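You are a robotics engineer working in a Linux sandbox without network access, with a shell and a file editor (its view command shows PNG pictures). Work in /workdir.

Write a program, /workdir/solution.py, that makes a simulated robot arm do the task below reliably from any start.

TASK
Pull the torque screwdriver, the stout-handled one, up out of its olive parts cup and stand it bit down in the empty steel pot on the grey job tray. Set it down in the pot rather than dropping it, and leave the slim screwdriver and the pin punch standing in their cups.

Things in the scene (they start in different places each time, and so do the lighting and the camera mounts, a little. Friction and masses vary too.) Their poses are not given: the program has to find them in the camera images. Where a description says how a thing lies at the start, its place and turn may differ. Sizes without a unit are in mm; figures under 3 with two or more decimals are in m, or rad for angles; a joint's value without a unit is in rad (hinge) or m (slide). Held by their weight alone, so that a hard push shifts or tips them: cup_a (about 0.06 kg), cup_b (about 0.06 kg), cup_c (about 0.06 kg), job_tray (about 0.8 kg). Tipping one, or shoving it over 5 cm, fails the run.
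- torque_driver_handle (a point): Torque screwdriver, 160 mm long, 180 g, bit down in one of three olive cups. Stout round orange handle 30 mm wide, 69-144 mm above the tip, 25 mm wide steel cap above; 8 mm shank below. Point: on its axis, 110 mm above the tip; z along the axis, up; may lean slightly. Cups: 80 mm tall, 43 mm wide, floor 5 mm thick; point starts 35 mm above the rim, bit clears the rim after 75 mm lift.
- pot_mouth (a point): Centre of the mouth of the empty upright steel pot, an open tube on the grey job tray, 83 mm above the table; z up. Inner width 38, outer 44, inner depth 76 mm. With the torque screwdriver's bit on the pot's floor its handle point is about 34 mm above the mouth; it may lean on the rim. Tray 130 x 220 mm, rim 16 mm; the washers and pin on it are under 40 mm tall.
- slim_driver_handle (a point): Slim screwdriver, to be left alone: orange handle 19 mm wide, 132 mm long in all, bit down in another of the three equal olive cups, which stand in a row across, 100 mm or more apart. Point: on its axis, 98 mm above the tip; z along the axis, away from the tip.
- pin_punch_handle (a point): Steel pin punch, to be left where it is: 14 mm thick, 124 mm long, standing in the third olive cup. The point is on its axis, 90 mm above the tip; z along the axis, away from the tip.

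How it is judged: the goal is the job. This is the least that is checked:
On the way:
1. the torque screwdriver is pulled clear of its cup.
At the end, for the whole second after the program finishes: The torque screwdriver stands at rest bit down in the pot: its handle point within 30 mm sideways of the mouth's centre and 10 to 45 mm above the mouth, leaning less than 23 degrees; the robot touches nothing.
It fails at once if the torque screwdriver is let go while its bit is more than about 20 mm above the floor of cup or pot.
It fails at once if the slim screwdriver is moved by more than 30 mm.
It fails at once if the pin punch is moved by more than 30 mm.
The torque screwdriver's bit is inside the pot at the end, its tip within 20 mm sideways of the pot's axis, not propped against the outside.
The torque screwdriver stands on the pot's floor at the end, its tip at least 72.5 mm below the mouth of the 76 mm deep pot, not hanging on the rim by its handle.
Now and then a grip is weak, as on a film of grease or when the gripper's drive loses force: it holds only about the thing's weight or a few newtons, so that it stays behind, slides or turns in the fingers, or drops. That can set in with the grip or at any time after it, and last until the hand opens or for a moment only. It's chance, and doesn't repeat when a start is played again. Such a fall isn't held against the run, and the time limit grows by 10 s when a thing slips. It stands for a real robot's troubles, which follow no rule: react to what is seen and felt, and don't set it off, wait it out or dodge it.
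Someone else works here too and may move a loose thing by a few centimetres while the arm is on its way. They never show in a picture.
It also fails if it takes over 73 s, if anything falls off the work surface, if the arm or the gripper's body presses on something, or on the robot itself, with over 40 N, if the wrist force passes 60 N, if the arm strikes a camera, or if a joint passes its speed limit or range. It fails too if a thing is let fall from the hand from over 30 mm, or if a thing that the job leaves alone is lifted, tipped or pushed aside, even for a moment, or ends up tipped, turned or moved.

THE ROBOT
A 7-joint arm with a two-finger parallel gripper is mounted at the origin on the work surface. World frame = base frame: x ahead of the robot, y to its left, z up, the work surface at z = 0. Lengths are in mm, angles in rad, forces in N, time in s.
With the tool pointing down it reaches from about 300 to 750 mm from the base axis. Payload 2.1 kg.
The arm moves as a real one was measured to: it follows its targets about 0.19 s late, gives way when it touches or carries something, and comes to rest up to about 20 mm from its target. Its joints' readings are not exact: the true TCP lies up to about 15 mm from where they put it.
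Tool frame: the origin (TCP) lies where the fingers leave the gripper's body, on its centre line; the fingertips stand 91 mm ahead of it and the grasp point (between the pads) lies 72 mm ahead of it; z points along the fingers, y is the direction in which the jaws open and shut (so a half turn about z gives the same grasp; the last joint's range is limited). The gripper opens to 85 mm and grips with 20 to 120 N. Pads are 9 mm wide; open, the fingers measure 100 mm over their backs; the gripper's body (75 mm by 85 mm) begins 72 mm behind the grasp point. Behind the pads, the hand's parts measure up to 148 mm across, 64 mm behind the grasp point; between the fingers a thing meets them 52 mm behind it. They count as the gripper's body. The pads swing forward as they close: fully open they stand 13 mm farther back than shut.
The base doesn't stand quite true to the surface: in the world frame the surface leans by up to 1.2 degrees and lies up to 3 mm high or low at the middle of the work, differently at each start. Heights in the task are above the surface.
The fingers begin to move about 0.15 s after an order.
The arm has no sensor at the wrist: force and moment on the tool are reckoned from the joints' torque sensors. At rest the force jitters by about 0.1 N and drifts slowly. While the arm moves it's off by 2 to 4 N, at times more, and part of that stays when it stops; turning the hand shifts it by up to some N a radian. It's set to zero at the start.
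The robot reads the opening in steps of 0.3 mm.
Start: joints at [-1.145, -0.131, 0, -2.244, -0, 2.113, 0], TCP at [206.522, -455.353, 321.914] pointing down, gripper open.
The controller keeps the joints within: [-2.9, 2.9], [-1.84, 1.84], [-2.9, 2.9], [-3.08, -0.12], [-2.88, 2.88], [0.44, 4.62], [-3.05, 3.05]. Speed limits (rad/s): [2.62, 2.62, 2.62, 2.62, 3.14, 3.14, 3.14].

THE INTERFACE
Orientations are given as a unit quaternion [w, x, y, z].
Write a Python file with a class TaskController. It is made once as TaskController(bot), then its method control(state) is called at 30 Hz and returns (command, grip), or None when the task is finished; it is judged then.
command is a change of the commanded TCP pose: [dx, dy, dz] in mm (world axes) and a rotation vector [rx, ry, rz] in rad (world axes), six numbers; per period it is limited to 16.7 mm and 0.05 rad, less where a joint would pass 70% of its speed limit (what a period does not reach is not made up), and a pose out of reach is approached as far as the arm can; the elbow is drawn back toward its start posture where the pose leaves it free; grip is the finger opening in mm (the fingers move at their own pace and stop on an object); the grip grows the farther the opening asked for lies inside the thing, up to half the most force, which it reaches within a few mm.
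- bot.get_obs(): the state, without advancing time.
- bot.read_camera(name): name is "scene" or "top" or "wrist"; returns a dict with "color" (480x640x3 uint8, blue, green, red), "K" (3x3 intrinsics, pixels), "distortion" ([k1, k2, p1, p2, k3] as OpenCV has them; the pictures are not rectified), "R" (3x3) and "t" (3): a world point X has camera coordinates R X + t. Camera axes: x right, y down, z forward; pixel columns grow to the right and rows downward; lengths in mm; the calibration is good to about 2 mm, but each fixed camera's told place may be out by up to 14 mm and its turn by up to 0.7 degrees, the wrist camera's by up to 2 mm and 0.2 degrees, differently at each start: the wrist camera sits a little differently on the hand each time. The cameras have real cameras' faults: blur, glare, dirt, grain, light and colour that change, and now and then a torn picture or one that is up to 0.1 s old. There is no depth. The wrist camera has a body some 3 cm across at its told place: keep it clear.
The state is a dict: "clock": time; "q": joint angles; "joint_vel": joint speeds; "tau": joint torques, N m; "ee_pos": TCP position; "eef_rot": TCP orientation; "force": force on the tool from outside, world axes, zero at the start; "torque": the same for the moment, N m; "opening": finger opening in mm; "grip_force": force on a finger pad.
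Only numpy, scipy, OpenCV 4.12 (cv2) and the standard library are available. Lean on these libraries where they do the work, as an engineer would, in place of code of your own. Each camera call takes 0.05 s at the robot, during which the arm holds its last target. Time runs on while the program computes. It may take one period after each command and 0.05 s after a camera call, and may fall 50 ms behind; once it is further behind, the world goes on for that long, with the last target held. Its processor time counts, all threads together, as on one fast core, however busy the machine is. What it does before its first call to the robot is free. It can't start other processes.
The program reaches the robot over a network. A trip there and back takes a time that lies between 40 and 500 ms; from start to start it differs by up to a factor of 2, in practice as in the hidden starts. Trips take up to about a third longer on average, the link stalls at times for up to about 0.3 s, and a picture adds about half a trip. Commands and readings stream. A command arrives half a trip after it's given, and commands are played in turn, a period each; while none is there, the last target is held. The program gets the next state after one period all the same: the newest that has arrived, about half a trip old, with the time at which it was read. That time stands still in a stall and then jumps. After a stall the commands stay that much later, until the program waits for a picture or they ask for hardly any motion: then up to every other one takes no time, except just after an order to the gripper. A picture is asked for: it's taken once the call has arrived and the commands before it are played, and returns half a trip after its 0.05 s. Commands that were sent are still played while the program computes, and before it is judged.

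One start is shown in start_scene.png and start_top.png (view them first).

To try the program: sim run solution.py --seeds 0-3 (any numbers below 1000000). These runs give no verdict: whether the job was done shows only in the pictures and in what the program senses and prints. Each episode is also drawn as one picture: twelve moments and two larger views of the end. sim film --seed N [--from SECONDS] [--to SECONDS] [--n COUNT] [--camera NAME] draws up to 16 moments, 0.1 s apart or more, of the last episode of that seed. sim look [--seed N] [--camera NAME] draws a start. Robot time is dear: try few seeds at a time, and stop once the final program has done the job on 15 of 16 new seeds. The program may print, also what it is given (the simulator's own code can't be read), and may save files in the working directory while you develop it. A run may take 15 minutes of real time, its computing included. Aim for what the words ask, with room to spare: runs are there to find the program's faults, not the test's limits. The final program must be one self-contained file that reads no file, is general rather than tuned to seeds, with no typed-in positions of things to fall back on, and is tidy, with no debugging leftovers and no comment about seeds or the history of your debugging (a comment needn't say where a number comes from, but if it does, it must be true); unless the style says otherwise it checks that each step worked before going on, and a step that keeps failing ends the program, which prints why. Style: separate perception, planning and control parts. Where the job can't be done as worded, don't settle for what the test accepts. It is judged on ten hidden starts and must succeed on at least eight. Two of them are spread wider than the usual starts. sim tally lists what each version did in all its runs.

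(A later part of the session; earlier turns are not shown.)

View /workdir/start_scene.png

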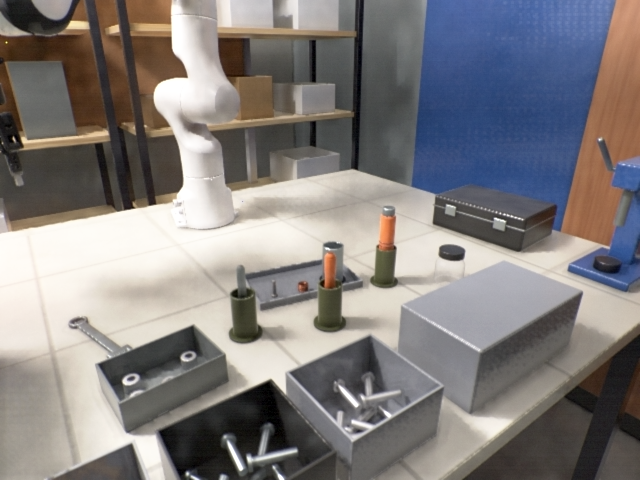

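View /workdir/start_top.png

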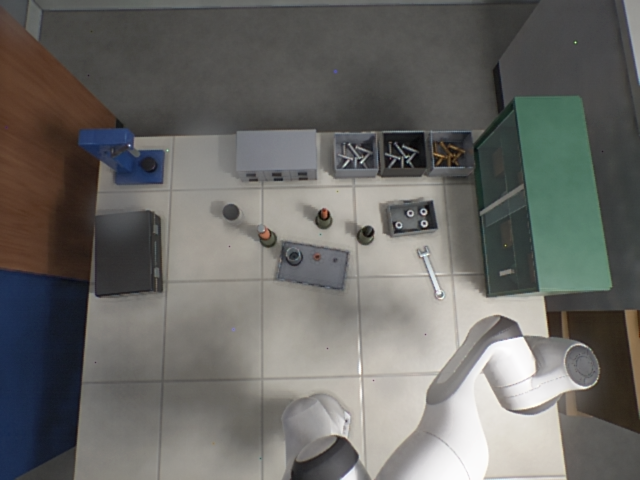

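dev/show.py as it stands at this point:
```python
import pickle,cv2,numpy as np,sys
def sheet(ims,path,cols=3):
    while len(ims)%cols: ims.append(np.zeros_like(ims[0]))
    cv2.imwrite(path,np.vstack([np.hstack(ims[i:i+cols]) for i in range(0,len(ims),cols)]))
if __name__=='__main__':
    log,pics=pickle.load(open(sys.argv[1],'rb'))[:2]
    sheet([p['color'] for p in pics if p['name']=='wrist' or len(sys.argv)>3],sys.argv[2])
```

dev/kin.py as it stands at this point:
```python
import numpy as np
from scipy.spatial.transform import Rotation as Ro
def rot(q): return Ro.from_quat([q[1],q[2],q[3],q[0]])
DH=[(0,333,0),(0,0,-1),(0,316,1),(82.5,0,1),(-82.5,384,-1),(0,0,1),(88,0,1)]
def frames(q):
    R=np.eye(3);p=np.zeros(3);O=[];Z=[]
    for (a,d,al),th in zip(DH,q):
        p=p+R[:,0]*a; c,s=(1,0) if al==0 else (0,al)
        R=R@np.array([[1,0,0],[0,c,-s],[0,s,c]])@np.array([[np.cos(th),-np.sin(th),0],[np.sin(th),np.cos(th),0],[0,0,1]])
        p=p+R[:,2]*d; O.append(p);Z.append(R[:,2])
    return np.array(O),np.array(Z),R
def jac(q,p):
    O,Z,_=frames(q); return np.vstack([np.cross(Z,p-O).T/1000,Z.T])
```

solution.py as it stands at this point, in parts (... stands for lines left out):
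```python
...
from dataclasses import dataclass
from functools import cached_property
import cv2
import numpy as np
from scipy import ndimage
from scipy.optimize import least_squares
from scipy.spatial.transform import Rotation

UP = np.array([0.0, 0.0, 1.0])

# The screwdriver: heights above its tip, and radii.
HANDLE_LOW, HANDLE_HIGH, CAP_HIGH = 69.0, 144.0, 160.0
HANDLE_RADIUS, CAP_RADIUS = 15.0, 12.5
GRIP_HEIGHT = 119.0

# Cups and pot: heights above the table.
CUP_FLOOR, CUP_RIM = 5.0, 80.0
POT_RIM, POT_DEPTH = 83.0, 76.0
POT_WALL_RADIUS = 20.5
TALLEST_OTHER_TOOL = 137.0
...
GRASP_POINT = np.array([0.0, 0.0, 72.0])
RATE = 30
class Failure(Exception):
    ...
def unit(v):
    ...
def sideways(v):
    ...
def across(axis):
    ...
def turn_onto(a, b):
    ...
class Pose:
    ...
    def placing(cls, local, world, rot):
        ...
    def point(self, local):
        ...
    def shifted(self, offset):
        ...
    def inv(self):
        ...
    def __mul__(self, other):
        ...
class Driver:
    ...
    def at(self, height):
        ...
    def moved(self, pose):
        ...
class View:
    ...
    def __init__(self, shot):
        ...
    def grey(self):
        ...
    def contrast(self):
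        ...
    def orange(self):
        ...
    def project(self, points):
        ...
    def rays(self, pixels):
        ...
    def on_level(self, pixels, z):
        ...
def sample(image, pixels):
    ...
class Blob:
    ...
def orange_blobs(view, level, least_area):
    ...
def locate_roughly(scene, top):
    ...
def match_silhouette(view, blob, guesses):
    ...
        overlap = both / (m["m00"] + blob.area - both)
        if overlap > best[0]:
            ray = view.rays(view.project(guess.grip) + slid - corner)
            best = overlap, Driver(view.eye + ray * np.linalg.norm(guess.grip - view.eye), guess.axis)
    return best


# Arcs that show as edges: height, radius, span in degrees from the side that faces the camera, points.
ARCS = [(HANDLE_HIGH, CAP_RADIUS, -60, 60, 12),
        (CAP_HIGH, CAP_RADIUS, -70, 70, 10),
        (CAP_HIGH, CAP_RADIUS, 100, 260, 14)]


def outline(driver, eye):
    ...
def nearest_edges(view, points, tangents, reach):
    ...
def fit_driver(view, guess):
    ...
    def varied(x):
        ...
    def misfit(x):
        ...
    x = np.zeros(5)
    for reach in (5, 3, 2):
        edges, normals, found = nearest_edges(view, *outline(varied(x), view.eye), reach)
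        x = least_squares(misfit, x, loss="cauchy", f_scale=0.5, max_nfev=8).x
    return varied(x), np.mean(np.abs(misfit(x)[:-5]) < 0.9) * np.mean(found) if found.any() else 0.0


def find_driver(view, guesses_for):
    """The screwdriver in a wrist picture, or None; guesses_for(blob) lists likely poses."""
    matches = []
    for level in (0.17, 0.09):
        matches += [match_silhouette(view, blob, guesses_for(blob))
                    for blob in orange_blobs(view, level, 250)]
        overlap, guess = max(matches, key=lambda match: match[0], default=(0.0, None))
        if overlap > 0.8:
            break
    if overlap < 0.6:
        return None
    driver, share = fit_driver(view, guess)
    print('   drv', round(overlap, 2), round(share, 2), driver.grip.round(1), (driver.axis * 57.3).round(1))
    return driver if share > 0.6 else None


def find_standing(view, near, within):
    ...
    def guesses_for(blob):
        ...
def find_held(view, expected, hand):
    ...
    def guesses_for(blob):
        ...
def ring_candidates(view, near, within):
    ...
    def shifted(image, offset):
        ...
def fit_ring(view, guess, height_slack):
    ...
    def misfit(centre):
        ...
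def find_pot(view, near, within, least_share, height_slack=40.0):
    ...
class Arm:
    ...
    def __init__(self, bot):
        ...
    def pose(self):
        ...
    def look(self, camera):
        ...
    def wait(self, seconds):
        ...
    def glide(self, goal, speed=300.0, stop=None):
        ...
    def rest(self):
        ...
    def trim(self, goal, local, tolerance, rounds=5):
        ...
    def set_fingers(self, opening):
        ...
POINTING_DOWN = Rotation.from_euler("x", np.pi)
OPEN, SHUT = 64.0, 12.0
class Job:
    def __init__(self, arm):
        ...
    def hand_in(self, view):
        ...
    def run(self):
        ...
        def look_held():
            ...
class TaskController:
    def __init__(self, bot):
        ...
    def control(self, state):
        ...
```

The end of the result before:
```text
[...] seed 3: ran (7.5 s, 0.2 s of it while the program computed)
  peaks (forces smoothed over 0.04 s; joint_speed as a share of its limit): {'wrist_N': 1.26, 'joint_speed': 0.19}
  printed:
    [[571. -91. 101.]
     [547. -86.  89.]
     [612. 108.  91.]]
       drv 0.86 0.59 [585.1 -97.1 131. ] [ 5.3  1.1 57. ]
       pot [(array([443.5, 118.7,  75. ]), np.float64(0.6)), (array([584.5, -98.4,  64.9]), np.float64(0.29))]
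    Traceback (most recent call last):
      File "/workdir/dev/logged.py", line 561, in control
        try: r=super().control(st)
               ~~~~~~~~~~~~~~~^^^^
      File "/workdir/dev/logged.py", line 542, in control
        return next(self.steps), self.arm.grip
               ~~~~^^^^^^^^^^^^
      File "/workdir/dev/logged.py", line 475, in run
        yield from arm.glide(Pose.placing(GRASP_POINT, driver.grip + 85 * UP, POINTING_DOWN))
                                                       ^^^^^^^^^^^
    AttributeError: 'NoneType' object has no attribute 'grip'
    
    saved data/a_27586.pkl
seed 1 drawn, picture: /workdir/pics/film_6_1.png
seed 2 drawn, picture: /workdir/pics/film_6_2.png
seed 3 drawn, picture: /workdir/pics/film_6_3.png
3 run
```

```bash
cd /workdir; cat > dev/crops.py <<'E'
import pickle,cv2,numpy as np,sys
sys.path.insert(0,'dev'); from show import sheet
ims=[]
for f in sys.argv[2:]:
    f,*sel=f.split(':')
    pics=[p for p in pickle.load(open(f,'rb'))[1] if p['name']=='wrist']
    if sel: pics=[pics[int(i)] for i in sel[0].split(',')]
    for p in pics:
        im=cv2.resize(p['color'][190:420,260:420],None,fx=2.5,fy=2.5,interpolation=cv2.INTER_CUBIC)
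        im=cv2.convertScaleAbs(im,alpha=1.4); cv2.putText(im,'%.1f'%p['st']['clock'],(5,20),0,.7,(0,255,255),2); ims.append(im)
sheet(ims,sys.argv[1],5)
E
python3 dev/crops.py pics/a.png data/a_26848.pkl:0,1,2,3,4,5,6,7,8,9,12,13 data/a_30476.pkl:1,2 data/a_27586.pkl
```

View /workdir/pics/a.png

View /workdir/pics/film_6_2.png

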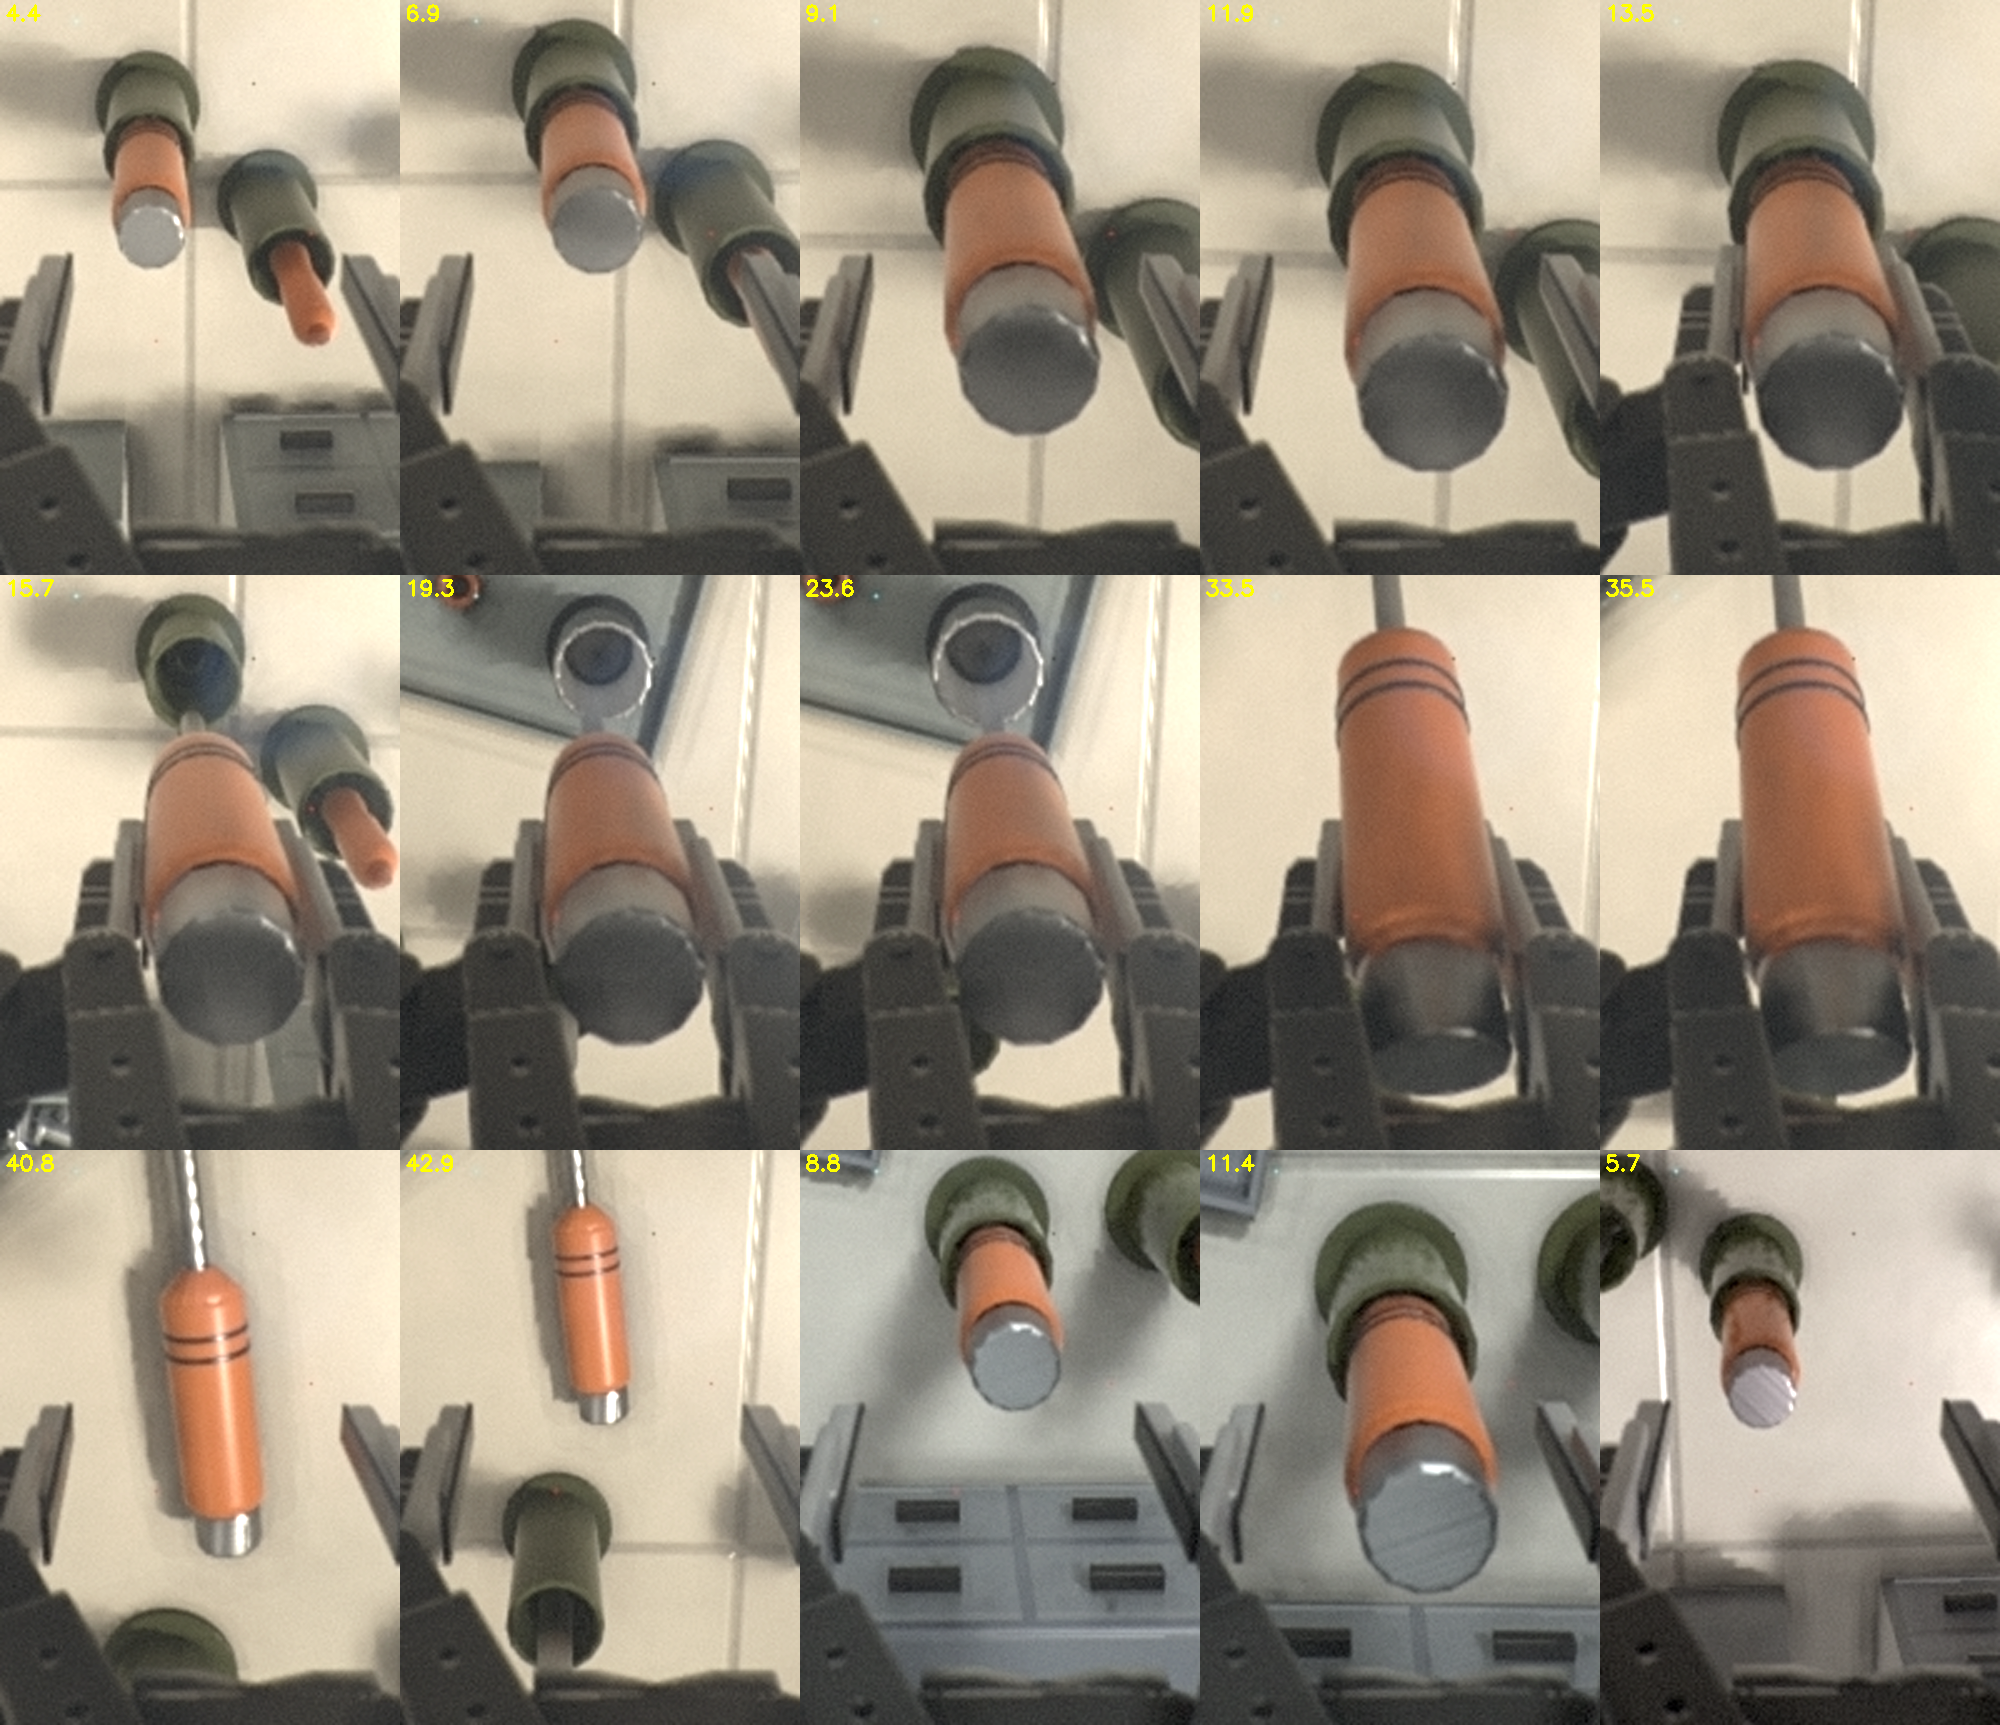

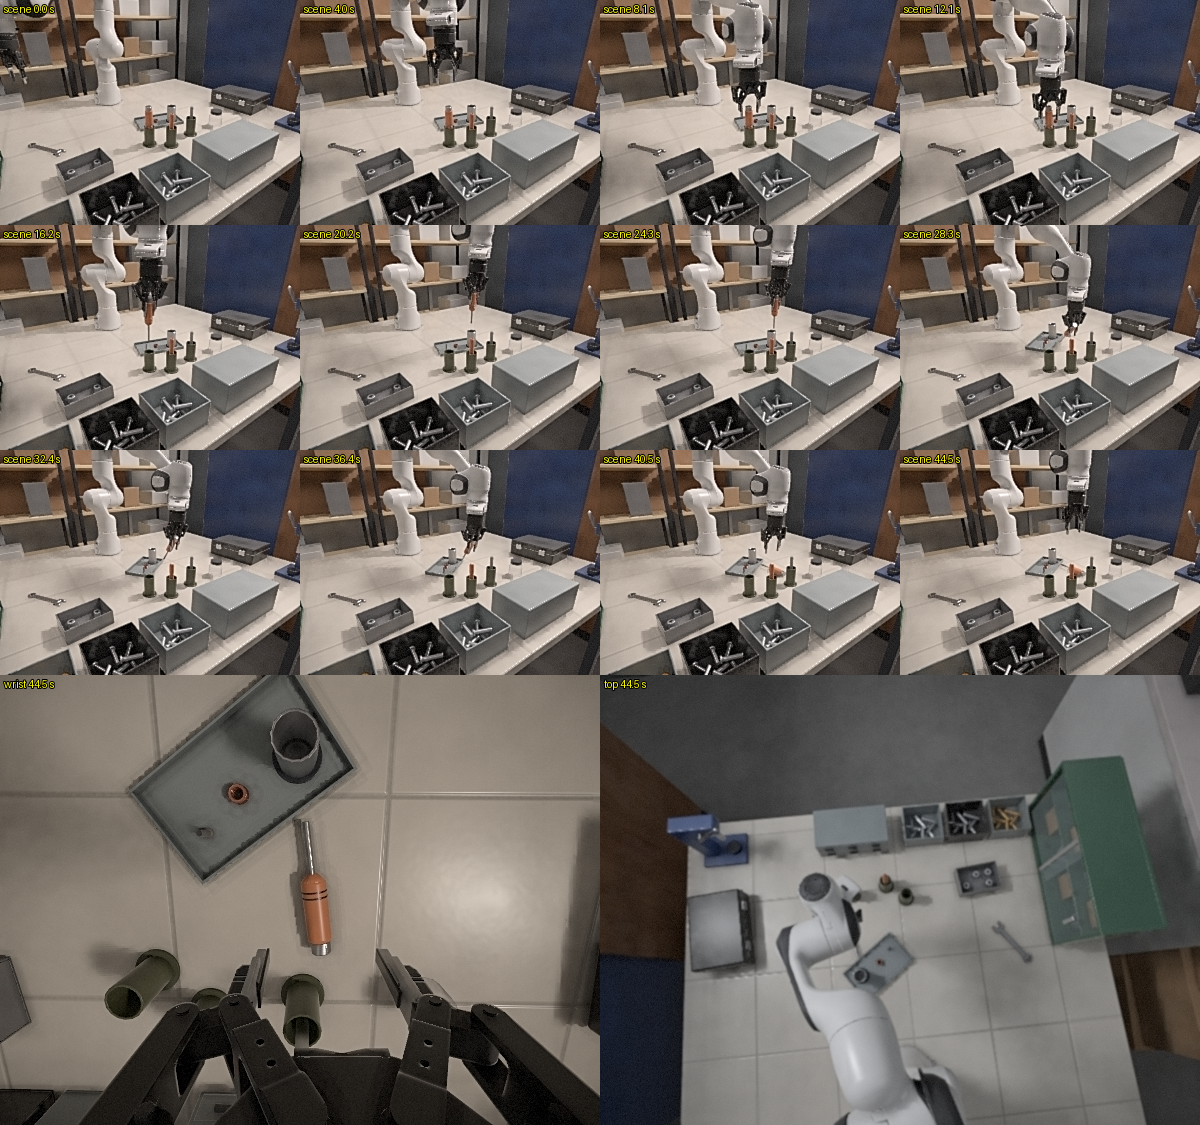

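```bash
cd /workdir; cat > dev/an3.py <<'E'
import pickle,sys; sys.path.insert(0,'.'); sys.path.insert(0,'dev')
from solution import *
from show import sheet
np.set_printoptions(precision=2,suppress=True,linewidth=200)
log,pics=pickle.load(open('data/a_26848.pkl','rb'))
P=[p for p in pics if p['name']=='wrist']
out=[]
for p in P[12:14]:
    v=View(p); x,y=np.meshgrid(np.arange(420,620,.125),np.arange(110,180,.125))
    im=sample(v.bgr,v.project(np.dstack([x,y,0*x+13]))).clip(0,255).astype(np.uint8)
    for k in range(0,1600,80): cv2.line(im,(k,0),(k,30),(0,0,255),1); cv2.putText(im,str(420+k//8),(k,45),0,.5,(0,0,255))
    out.append(im)
sheet(out,'pics/a.png',1)
for l in log[::3]:
    if 23<l['clock']<28: print(round(l['clock'],2),l['ee_pos'],l['force'],l['opening'],l['cmd'][0][:3])
E
python3 dev/an3.py
```

View /workdir/pics/a.png

```text
23.7 [495.08 149.02 292.15] [-1.11 -0.62 -1.22] 27.456 [-0.1  -0.02 -1.16]
23.82 [495.08 149.01 292.13] [-1.05 -0.64 -1.38] 27.456 [-0.17 -0.03 -1.95]
23.9 [495.08 149.01 292.13] [-1.18 -0.58 -1.31] 27.456 [-0.22 -0.04 -2.56]
24.02 [495.08 149.01 292.14] [-1.02 -0.56 -1.35] 27.456 [-0.26 -0.05 -2.99]
24.1 [495.07 149.   292.09] [-1.03 -0.69 -1.3 ] 27.456 [-0.28 -0.05 -3.23]
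24.21 [495.02 149.   291.31] [-0.45 -0.34 -0.96] 27.456 [-0.29 -0.05 -3.3 ]
24.29 [495.21 149.1  289.8 ] [-0.57 -0.45 -0.5 ] 27.456 [-0.28 -0.05 -3.17]
24.42 [496.49 149.56 285.73] [-0.55 -0.78 -0.27] 27.456 [-0.25 -0.05 -2.87]
24.51 [497.59 149.97 281.2 ] [ 0.11  0.05 -0.56] 27.456 [-0.21 -0.04 -2.38]
24.58 [498.03 150.15 275.82] [ 0.34 -0.05  0.37] 27.456 [-0.15 -0.03 -1.71]
24.73 [499.03 150.5  272.24] [-2.68 -1.4  14.95] 27.456 [-0.07 -0.01 -0.85]
24.8 [499.16 150.6  272.07] [-4.02 -2.05 20.26] 27.456 [0. 0. 0.]
24.91 [499.07 150.48 271.8 ] [-4.97 -2.32 26.54] 27.720000000000002 [0. 0. 0.]
25.02 [498.53 150.34 271.6 ] [-5.77 -2.78 30.96] 27.720000000000002 [0. 0. 0.]
25.06 [498.33 150.3  271.57] [-6.03 -2.72 31.99] 27.720000000000002 [0. 0. 0.]
25.19 [497.53 150.11 271.48] [-6.38 -2.62 34.64] 27.720000000000002 [0. 0. 0.]
25.27 [497.11 150.02 271.46] [-6.51 -2.49 34.87] 27.720000000000002 [0. 0. 0.]
25.41 [496.72 149.93 271.48] [-6.61 -2.35 34.62] 27.720000000000002 [0. 0. 0.]
25.49 [496.63 149.9  271.48] [-6.62 -2.48 34.71] 27.720000000000002 [0. 0. 0.]
25.6 [496.59 149.9  271.47] [-6.59 -2.63 34.9 ] 27.720000000000002 [-0.03 -0.01 -0.15]
25.73 [496.59 149.91 271.47] [-6.63 -2.37 34.77] 27.720000000000002 [-0.17 -0.04 -0.95]
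25.81 [496.6  149.91 271.49] [-6.61 -2.41 34.79] 27.720000000000002 [-0.28 -0.07 -1.59]
25.9 [496.6  149.91 271.49] [-6.49 -2.59 34.8 ] 27.720000000000002 [-0.37 -0.1  -2.07]
26.02 [496.61 149.91 271.5 ] [-6.48 -2.47 34.8 ] 27.720000000000002 [-0.42 -0.11 -2.39]
26.11 [496.59 149.9  271.48] [-6.63 -2.56 34.94] 27.720000000000002 [-0.45 -0.12 -2.55]
26.18 [496.61 149.91 271.45] [-6.84 -2.62 36.05] 27.720000000000002 [-0.45 -0.12 -2.55]
26.3 [497.07 150.12 271.29] [-7.   -3.64 38.26] 27.720000000000002 [-0.42 -0.11 -2.39]
26.37 [497.29 149.8  271.24] [-8.04 -2.79 39.95] 27.720000000000002 [-0.37 -0.1  -2.07]
26.37 [497.29 149.8  271.24] [-8.04 -2.79 39.95] 27.720000000000002 [-0.28 -0.07 -1.59]
26.62 [498.33 150.06 270.39] [-8.27 -5.33 49.06] 27.456 [-0.17 -0.04 -0.95]
26.71 [500.99 149.72 269.46] [-5.1  -5.5  49.49] 27.456 [-0.03 -0.01 -0.15]
26.79 [504.37 149.16 268.41] [-2.13 -3.93 48.13] 27.192 [0. 0. 0.]
26.87 [508.61 149.08 267.18] [ 0.96 -3.58 48.04] 27.192 [0. 0. 0.]
26.99 [518.61 149.74 263.93] [ 8.   -2.   45.47] 26.928 [0. 0. 0.]
27.11 [528.07 150.27 259.49] [11.84 -1.18 41.45] 26.664000000000005 [0. 0. 0.]
27.22 [525.87 151.24 241.95] [ 8.58  3.24 14.86] 26.400000000000002 [0. 0. 0.]
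27.32 [503.68 149.22 197.74] [ 0.2   0.99 -3.22] 26.136000000000003 [0. 0. 0.]
27.43 [486.79 146.8  162.36] [-0.66 -0.42 -1.35] 26.136000000000003 [0. 0. 0.]
27.51 [482.64 146.09 150.09] [1.33 1.19 1.35] 26.136000000000003 [0. 0. 0.]
27.6 [482.74 146.13 149.32] [-0.62 -0.02  1.14] 26.136000000000003 [0. 0. 0.]
27.69 [483.22 146.28 150.75] [-0.17  0.64  0.7 ] 26.136000000000003 [0. 0. 0.]
27.8 [483.7  146.42 152.13] [-0.17  0.76  0.37] 26.136000000000003 [0. 0. 0.]
27.9 [483.86 146.46 152.61] [-0.57  0.27  0.17] 26.136000000000003 [0. 0. 0.]
```

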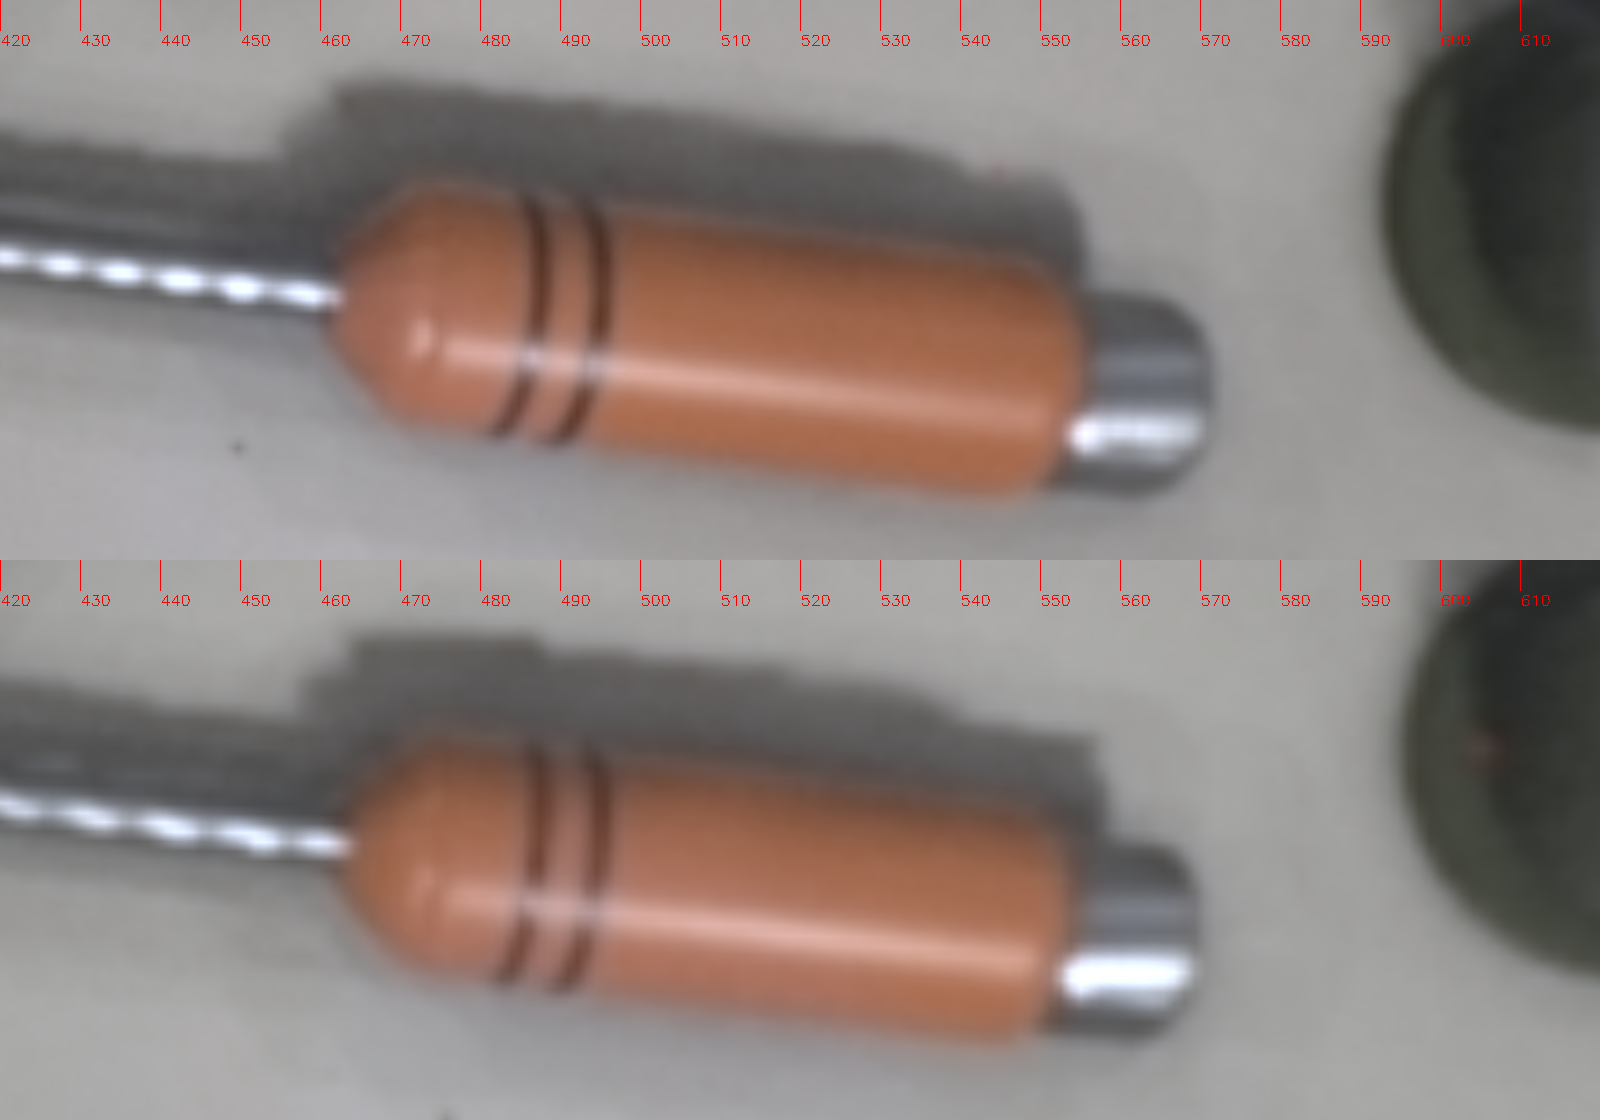

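```bash
cd /workdir; python3 - <<'E'
s=open('solution.py').read()
a=s.index("# Arcs that show"); b=s.index("def find_driver(")
new='''# Arcs that show as edges: height, radius, and angles from the side that faces the camera.
EDGE_ARCS = [(HANDLE_HIGH, CAP_RADIUS, np.radians(np.linspace(-60, 60, 12))),
             (CAP_HIGH, CAP_RADIUS, np.radians(np.linspace(-70, 70, 8))),
             (CAP_HIGH, CAP_RADIUS, np.radians(np.linspace(100, 260, 14)))]
GROOVE_ANGLES = np.radians(np.linspace(-55, 55, 12))


def outline(driver, eye):
    """Points on the screwdriver's visible edges and, last, between its grooves; and tangents."""
    to_eye = eye - driver.grip
    to_eye -= (to_eye @ driver.axis) * driver.axis
    near = unit(to_eye)
    side = np.cross(driver.axis, near)
    graze = np.arccos(min(HANDLE_RADIUS / np.linalg.norm(to_eye), 0.99))
    points, tangents = [], []
    for angle in (graze, -graze):
        heights = np.linspace(GROOVES[1] + 3, HANDLE_HIGH - 6, 14)[:, None]
        points.append(driver.at(heights) + HANDLE_RADIUS * (np.cos(angle) * near + np.sin(angle) * side))
        tangents.append(np.tile(driver.axis, (len(heights), 1)))
    for height, radius, angles in EDGE_ARCS + [(np.mean(GROOVES), HANDLE_RADIUS, GROOVE_ANGLES)]:
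        cos, sin = np.cos(angles)[:, None], np.sin(angles)[:, None]
        points.append(driver.at(height) + radius * (cos * near + sin * side))
        tangents.append(cos * side - sin * near)
    return np.vstack(points), np.vstack(tangents)


def seek_outline(view, driver, reach):
    """Where the outline's points show in the picture, their normals, and which were found."""
    points, tangents = outline(driver, view.eye)
    pixels = view.project(points)
    along = unit(view.project(points + 0.1 * tangents) - pixels + 1e-9)
    normals = np.c_[along[:, 1], -along[:, 0]]
    steps = np.arange(-reach, reach + 0.01, 0.5)

    def profile(rows, offset):
        lines = (pixels[rows] + offset)[:, None] + steps[:, None] * normals[rows, None]
        return sum(sample(view.contrast, lines + k * along[rows, None]) for k in (-1, 0, 1)) / 3

    edge, groove = slice(-len(GROOVE_ANGLES)), slice(-len(GROOVE_ANGLES), None)
    slope = np.linalg.norm(profile(edge, 0.5 * normals[edge]) - profile(edge, -0.5 * normals[edge]), axis=2)
    gap = view.project(points[groove] + np.ptp(GROOVES) / 2 * driver.axis) - pixels[groove]
    dark, lit = np.maximum(profile(groove, gap), profile(groove, -gap)), profile(groove, 0)
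    flank = (profile(groove, 1.7 * gap) + profile(groove, -1.7 * gap)) / 2
    stripes = ((2 * lit + flank) / 3 - dark).sum(axis=2)
    response = np.vstack([slope, stripes])

    peak = np.argmax(response * np.exp(-0.5 * (steps / reach) ** 2), axis=1)
    inner = np.clip(peak, 1, len(steps) - 2)
    left, middle, right = (response[np.arange(len(peak)), inner + k] for k in (-1, 0, 1))
    fraction = np.clip((left - right) / np.minimum(left - 2 * middle + right, -1e-6), -2, 2)
    offsets = steps[inner] + 0.25 * fraction
    return pixels + offsets[:, None] * normals, normals, (peak == inner) & (middle > 2)


def fit_driver(view, guess):
    """Fit the screwdriver's outline to the picture; also returns the share that fits."""
    e1, e2 = across(guess.axis)

    def varied(x):
        return Driver(guess.grip + x[:3], unit(guess.axis + (x[3] * e1 + x[4] * e2) / 100))

    def misfit(x):
        pixels = view.project(outline(varied(x), view.eye)[0])
        return np.r_[np.sum((pixels - seen) * normals, axis=1)[found], x / 15]

    x = np.zeros(5)
    for reach in (5, 3, 2):
        seen, normals, found = seek_outline(view, varied(x), reach)
        x = least_squares(misfit, x, loss="cauchy", f_scale=reach / 4, x_scale=5.0, max_nfev=10).x
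    return varied(x), np.count_nonzero(np.abs(misfit(x)[:-5]) < 1.0) / len(found)


'''
s=s[:a]+new+s[b:]
s=s.replace("GRIP_HEIGHT = 119.0","GROOVES = (80.0, 87.5)\nGRIP_HEIGHT = 119.0").replace("share > 0.6 else","share > 0.3 else")
open('solution.py','w').write(s)
E
cat > dev/an4.py <<'E'
import pickle,sys; sys.path.insert(0,'.'); sys.path.insert(0,'dev')
import solution as S
from solution import *
from show import sheet
S.print=lambda *a:None
np.set_printoptions(precision=2,suppress=True,linewidth=200)
def wr(f): return [p for p in pickle.load(open(f'data/{f}.pkl','rb'))[1] if p['name']=='wrist']
def draw(v,d,z=5,size=400):
    im=cv2.resize(np.clip(v.bgr*1.3,0,255).astype(np.uint8),None,fx=z,fy=z,interpolation=cv2.INTER_CUBIC)
    seen,n,ok=seek_outline(v,d,2)
    for q in v.project(outline(d,v.eye)[0]): cv2.circle(im,tuple(((q+.5)*z-.5).round().astype(int)),2,(0,255,0),-1)
    for q in seen[ok]: cv2.circle(im,tuple(((q+.5)*z-.5).round().astype(int)),1,(255,0,0),-1)
    return cv2.getRectSubPix(im,(size,int(size*1.5)),tuple(map(float,v.project(d.at(130))*z)))
def groups(v,d):
    seen,n,ok=seek_outline(v,d,2); r=((seen-v.project(outline(d,v.eye)[0]))*n).sum(1); r[~ok]=np.nan
    return np.array([np.nanmedian(x) for x in np.split(r,[14,28,40,48,62])])
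if __name__=='__main__':
  out=[]
  for name,P,near in (('1',wr('p1_0')+wr('a_30476'),[655,60,124]),('2',wr('p1_1')+wr('a_26848')[:5],[590,-60,124]),('3',wr('a_27586'),[585,-97,124])):
    for p in P:
        v=View(p); d=find_standing(v,np.array(near,float),50)
        print(name,v.eye,d.grip,d.axis*57.3,round(fit_driver(v,d)[1],2),groups(v,d))
        if v.eye[2]<360 or name=='3': out.append(draw(v,d))
  for p in wr('a_26848')[4:8]:
    v=View(p); st=p['st']; hand=Pose(st['ee_pos'],Rotation.from_quat(np.roll(st['eef_rot'],-1)))
    d=find_held(v,Driver(GRASP_POINT,-UP).moved(hand),hand); h=d.moved(hand.inv())
    print(h.grip,h.axis*57.3,round(fit_driver(v,d)[1],2),groups(v,d)); out.append(draw(v,d))
  sheet(out[:3]+out[4:6]+out[7:],'pics/a.png',5)
E
python3 dev/an4.py 2>&1 | grep -v -i warn
```

View /workdir/pics/a.png

```text
  return np.array([np.nanmedian(x) for x in np.split(r,[14,28,40,48,62])])
1 [413.12 -70.33 455.59] [664.25  59.43 111.79] [ 0.85  4.46 57.12] 0.66 [ 1.1  -0.91 -0.01 -0.23 -0.36 -0.28]
1 [433.29  84.13 455.88] [666.45  55.7  110.16] [ 2.04  0.35 57.26] 0.86 [-0.27  0.05  0.08  0.29  0.19  0.07]
1 [457.58  84.63 369.76] [663.04  57.93 116.13] [ 2.15  0.82 57.25] 0.72 [ 0.07 -0.01  0.01 -0.43 -0.09  0.  ]
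1 [502.07 -10.63 367.04] [654.01  59.13 124.23] [ 0.38  0.94 57.29] 0.77 [-0.05  0.04 -0.    0.01 -0.    0.04]
1 [ 501.91 -109.96  367.35] [655.73  62.42 118.43] [ 0.97  2.08 57.25] 0.91 [-0.11 -0.12  0.02 -0.54 -0.01 -0.02]
1 [507.8   69.48 414.95] [655.5   57.45 122.13] [ 1.51  0.92 57.27] 0.77 [ 0.07  0.   -0.06  0.23 -0.05   nan]
1 [568.82  45.42 356.26] [652.21  58.5  121.54] [ 2.78  1.64 57.21] 0.8 [ 0.25 -0.03 -0.2   0.13 -0.09   nan]
1 [576.28  49.71 287.84] [650.91  59.79 124.59] [ 1.91  1.27 57.25] 0.73 [-0.06 -0.01 -0.09  0.3   0.06   nan]
2 [413.09 -70.32 455.61] [592.39 -63.14 119.22] [ 2.35  0.14 57.25] 0.76 [-0.01  0.08  0.08  0.02  0.05   nan]
2 [433.25  84.13 455.89] [593.24 -64.27 122.8 ] [-0.36 -1.19 57.29] 0.8 [ 0.13 -0.05 -0.07 -0.07 -0.01   nan]
2 [457.65  84.66 369.49] [591.84 -62.6  124.79] [-1.03 -0.73 57.29] 0.88 [ 0.04 -0.   -0.07  0.23  0.05  0.  ]
2 [502.01 -10.3  367.07] [591.41 -62.14 113.62] [ 5.38 -4.42 56.88] 0.74 [-0.32  0.42  0.17 -0.95  0.06   nan]
2 [ 501.89 -109.96  367.37] [591.15 -59.69 115.43] [ 2.74  2.58 57.18] 0.77 [-0.42  0.43  0.35 -0.22  0.18   nan]
2 [465.91 -62.11 415.61] [589.77 -62.19 119.43] [ 3.82  0.12 57.17] 0.76 [-0.01  0.01  0.01  0.05  0.01   nan]
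2 [503.16 -73.86 353.39] [588.86 -60.68 121.14] [ 1.9   0.52 57.27] 0.76 [-0.05 -0.09 -0.12  0.2  -0.01   nan]
2 [513.33 -73.19 285.57] [588.54 -59.32 120.31] [ 5.1   0.96 57.06] 0.68 [-0.12  0.3   0.09 -0.15  0.14   nan]
2 [514.7  -71.55 279.23] [588.36 -59.22 120.75] [ 5.09  0.95 57.07] 0.69 [ 0.02  0.31  0.05 -0.03  0.11   nan]
2 [515.27 -71.16 279.64] [588.62 -59.67 123.17] [ 1.93  0.94 57.26] 0.7 [-0.04 -0.02 -0.46  0.25  0.1    nan]
3 [ 454.32 -100.44  415.7 ] [584.58 -97.09 134.3 ] [ 3.43  1.25 57.18] 0.51 [0.   0.05 0.03 0.61  nan  nan]
[-0.67 -0.9  72.78] [  1.46   0.1  -57.28] 0.73 [-0.04  0.16  0.01 -0.03  0.16   nan]
[ 1.02 -1.2  71.5 ] [ -3.11   0.79 -57.21] 0.74 [-0.76  0.94  0.16 -0.    0.16  0.18]
[ 0.9  -0.94 71.36] [ -3.2    0.66 -57.21] 0.72 [-0.45  1.2   0.11 -0.36  0.22  0.15]
[-1.59 -0.81 69.3 ] [ -2.33   0.79 -57.25] 0.69 [-0.04  0.08  0.    0.07  0.11   nan]
```

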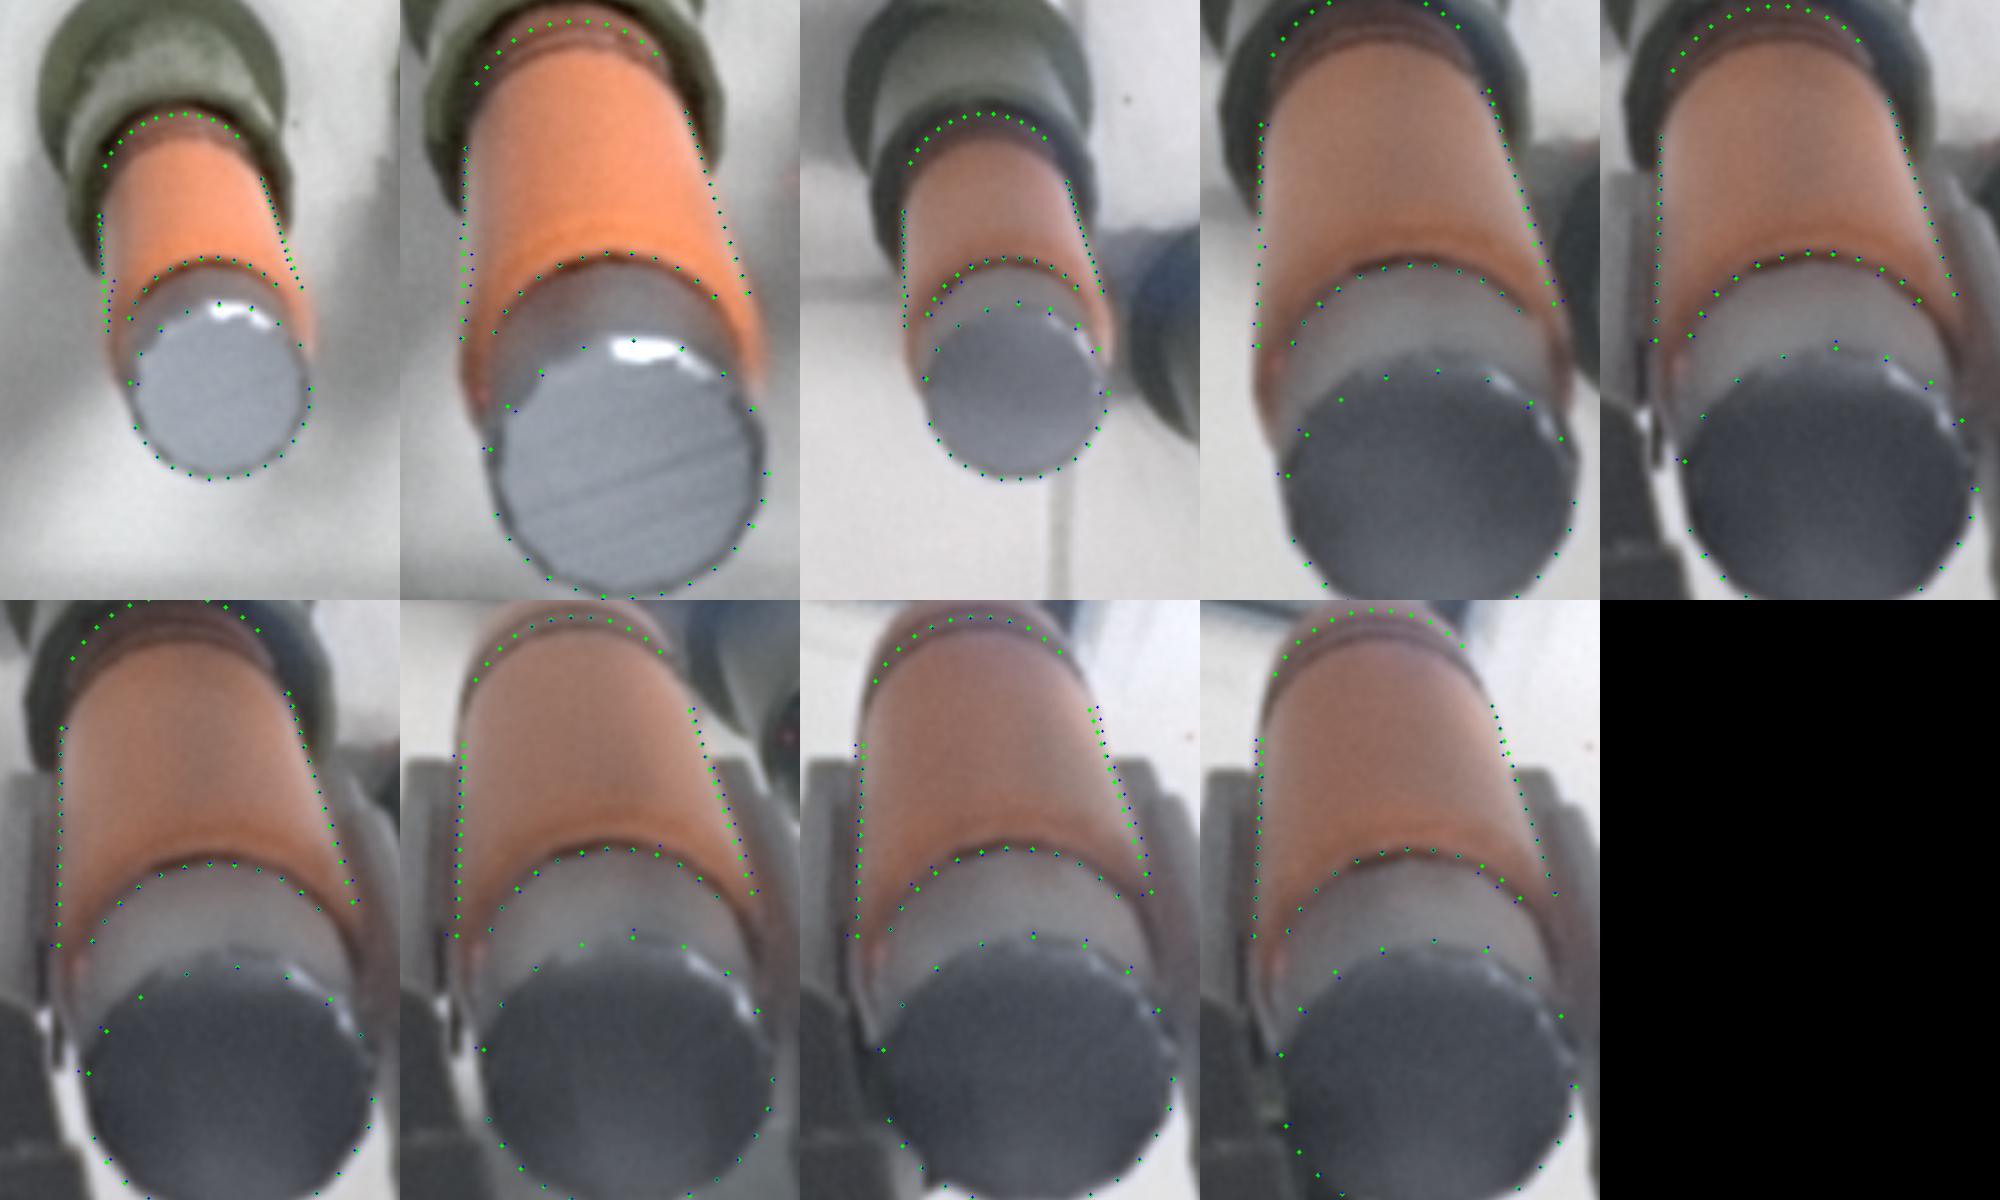

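```bash
cd /workdir; cat > dev/an5.py <<'E'
import sys,pickle; sys.path.insert(0,'dev')
from kin import *
np.set_printoptions(precision=1,suppress=True,linewidth=200)
log,pics=pickle.load(open(sys.argv[1],'rb'))
p=log[0]['ee_pos'].copy(); r=rot(log[0]['eef_rot']); still=0
for i,l in enumerate(log[:-1]):
    c=l['cmd'][0]
    if np.abs(c).max()>0:
        if still>10 or 0:
            R=rot(l['eef_rot']); e=np.r_[(p-l['ee_pos'])/1000,(r*R.inv()).as_rotvec()]; J=jac(l['q'],l['ee_pos'])
            print(round(l['clock'],2),p,'err',l['ee_pos']-p,np.degrees(-e[3:]),'tiperr',l['ee_pos']+R.apply([0,0,190])-p-r.apply([0,0,190]),'dq',np.linalg.pinv(J)@e*1000,l['force'])
        still=0
    else: still+=1
    p=p+c[:3]; r=Ro.from_rotvec(c[3:])*r
    if len(sys.argv)>2 and float(sys.argv[2])<l['clock']<float(sys.argv[3]) and i%3==0: print('    ',round(l['clock'],2),l['ee_pos']+rot(l['eef_rot']).apply([0,0,190]),p+r.apply([0,0,190]),l['force'])
E
python3 dev/an5.py data/a_26848.pkl 23.5 24.9
```

```text
3.87 [552.9 -52.4 340. ] err [-1.5  1.9 -4.1] [ 0.5 -1.2 -1.4] tiperr [ 2.4  3.6 -4. ] dq [  0.6  12.8   0.6  30.5 -17.4 -38.2 -14.8] [0.7 0.2 1. ]
6.38 [590.2 -62.1 275.9] err [-3.7  1.7 -4.1] [ 0.7  0.2 -0.7] tiperr [-4.4  3.9 -4.1] dq [  2.1   3.8  -1.   15.3 -14.3  -6.8  -2.7] [-0.2  0.8 -0.3]
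8.57 [595.3 -61.  205.3] err [-1.7  1.5 -4.3] [ 0.9  0.6 -0.5] tiperr [-3.6  4.6 -4.3] dq [  4.6  -7.   -3.6  -0.4 -17.9   4.8   3.6] [0.  0.5 0.1]
10.43 [596.5 -59.1 196.5] err [-2.7  1.3 -2.7] [ 0.9 -1.2  0.1] tiperr [ 1.3  4.3 -3.1] dq [  8.5  12.1  -5.9  31.4 -19.6 -39.6  17.1] [-0.1  0.2 -1. ]
12.93 [595.3 -59.7 194.9] err [-1.3  0.6 -1.6] [ 0.4 -1.1  0.1] tiperr [ 2.5  1.9 -1.9] dq [  4.    9.7  -2.8  24.   -8.5 -33.9   8.5] [-0.   0.1  0.9]
15.18 [595.3 -59.7 324.9] err [ 1.8 -0.8 -5.7] [-0.3 -0.9 -0.3] tiperr [ 4.6 -1.6 -5.8] dq [ -0.6  -1.    1.   16.7   4.  -32.9  -7.1] [-0.5  1.2 -2.5]
18.59 [482.  144.2 337.7] err [ 8.4 -0.8 -7.4] [-0.4 -0.2  1.2] tiperr [ 9.3 -2.4 -7.4] dq [  1.  -28.2   0.7 -12.8  14.6 -17.4  15.6] [ 0.3  2.  -0.7]
20.77 [484.5 148.1 299.5] err [ 0.1 -3.4 -3.8] [-0.8  0.7  1.4] tiperr [-2.  -6.4 -3.6] dq [  1.1 -10.1   1.1  -4.4  15.2   9.6  17.8] [ 0.1  0.4 -1.8]
21.88 [494.5 152.2 295.8] err [-6.1 -4.9 -5.3] [-0.7  0.5  1.3] tiperr [-7.6 -7.4 -5.1] dq [ 1.2  8.9  1.2 23.1 11.8 -3.  18.8] [ 0.  -0.3 -1.1]
22.96 [500.4 153.5 297.3] err [-5.3 -4.5 -5.2] [-0.5  0.1  1.3] tiperr [-5.7 -6.5 -5.2] dq [  1.3   9.8   1.3  25.3  10.6 -10.5  18.8] [-1.  -0.5 -1.8]
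     23.7 [480.2 145.2 102.8] [485.6 151.6 105.2] [-1.1 -0.6 -1.2]
     23.82 [480.2 145.2 102.8] [485.3 151.6 100.1] [-1.  -0.6 -1.4]
     23.9 [480.2 145.2 102.8] [484.8 151.5  92.9] [-1.2 -0.6 -1.3]
     24.02 [480.2 145.2 102.8] [484.2 151.5  84.4] [-1.  -0.6 -1.3]
     24.1 [480.1 145.2 102.7] [483.5 151.4  74.8] [-1.  -0.7 -1.3]
     24.21 [479.8 145.1 102. ] [482.8 151.3  65. ] [-0.5 -0.3 -1. ]
     24.29 [479.7 145.2 100.5] [482.1 151.2  55.3] [-0.6 -0.4 -0.5]
     24.42 [480.9 145.7  96.4] [481.4 151.1  46.3] [-0.5 -0.8 -0.3]
     24.51 [482.  146.1  91.9] [480.9 151.   38.6] [ 0.1  0.1 -0.6]
     24.58 [482.6 146.4  86.5] [480.5 151.   32.8] [ 0.3 -0.   0.4]
     24.73 [484.5 147.1  82.8] [480.2 151.   29.3] [-2.7 -1.4 15. ]
     24.8 [484.9 147.2  82.6] [480.2 150.9  28.6] [-4.  -2.  20.3]
25.6 [493.4 152.1 218.2] err [ 3.2 -2.2 53.3] [-0.3 -0.8  1.3] tiperr [ 5.7 -3.5 53.2] dq [  1.7  68.    1.6 -62.6  10.3 119.5  19.7] [-6.6 -2.6 34.9]
27.98 [483.2 149.5 159.8] err [ 0.7 -3.  -7.1] [-0.5  0.4  1.1] tiperr [-0.4 -4.8 -7. ] dq [  2.1 -17.7   2.4  -4.   11.1  -5.3  14.5] [-0.4  0.4  0.3]
29.9 [487.9 150.6 220.1] err [  2.3  -2.1 -10.6] [-0.1 -0.8  1.1] tiperr [  4.9  -2.7 -10.8] dq [  1.8 -17.7   1.5  11.7   9.5 -41.7  16.4] [-0.8  0.2 -2.5]
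31.03 [484.  148.9 223.7] err [  5.2  -0.8 -10.8] [-0.2 -0.7  1.1] tiperr [  7.4  -1.5 -10.9] dq [  1.3 -26.8   1.2  -0.2   9.6 -36.8  15.6] [-0.4  0.1 -3. ]
32.0 [481.4 147.7 223.9] err [  7.4   0.4 -10.4] [-0.2 -0.6  1.1] tiperr [  9.5  -0.4 -10.5] dq [  0.8 -33.    0.8 -10.1   9.6 -32.1  14.7] [-0.4  0.4 -2.8]
32.95 [479.2 146.6 223.4] err [  8.3   1.1 -10. ] [-0.2 -0.5  1.1] tiperr [ 10.1   0.2 -10.1] dq [  0.4 -35.6   0.4 -14.8   9.7 -28.9  13.7] [ 0.   0.8 -2.2]
35.02 [479.2 146.6 205.4] err [-0.7 -1.6 -1.4] [-0.5  0.6  1.1] tiperr [-2.5 -3.6 -1.2] dq [ 0.4 -4.9  0.4 -5.  10.  12.3 13.2] [-0.1  0.6 -2. ]
36.62 [479.2 146.6 199.4] err [-0.8 -1.6 -1.9] [-0.5  0.6  1.1] tiperr [-2.7 -3.6 -1.7] dq [ 0.4 -5.7  0.5 -4.5 10.2 11.5 12.9] [-1.5  0.4 -1.1]
38.35 [479.2 146.6 193.4] err [-0.6 -1.6 -1.4] [-0.5  0.6  1.1] tiperr [-2.5 -3.6 -1.3] dq [ 0.4 -5.2  0.5 -5.2 10.3 12.3 12.7] [-0.8  0.1 -1.3]
40.27 [479.2 146.6 201.4] err [ 0.1 -1.4 -7.1] [-0.4  0.3  1.1] tiperr [-0.9 -3.1 -7. ] dq [  0.4 -15.6   0.5  -0.3  10.2  -7.8  12.9] [-0.8 -0.8 -0.6]
```

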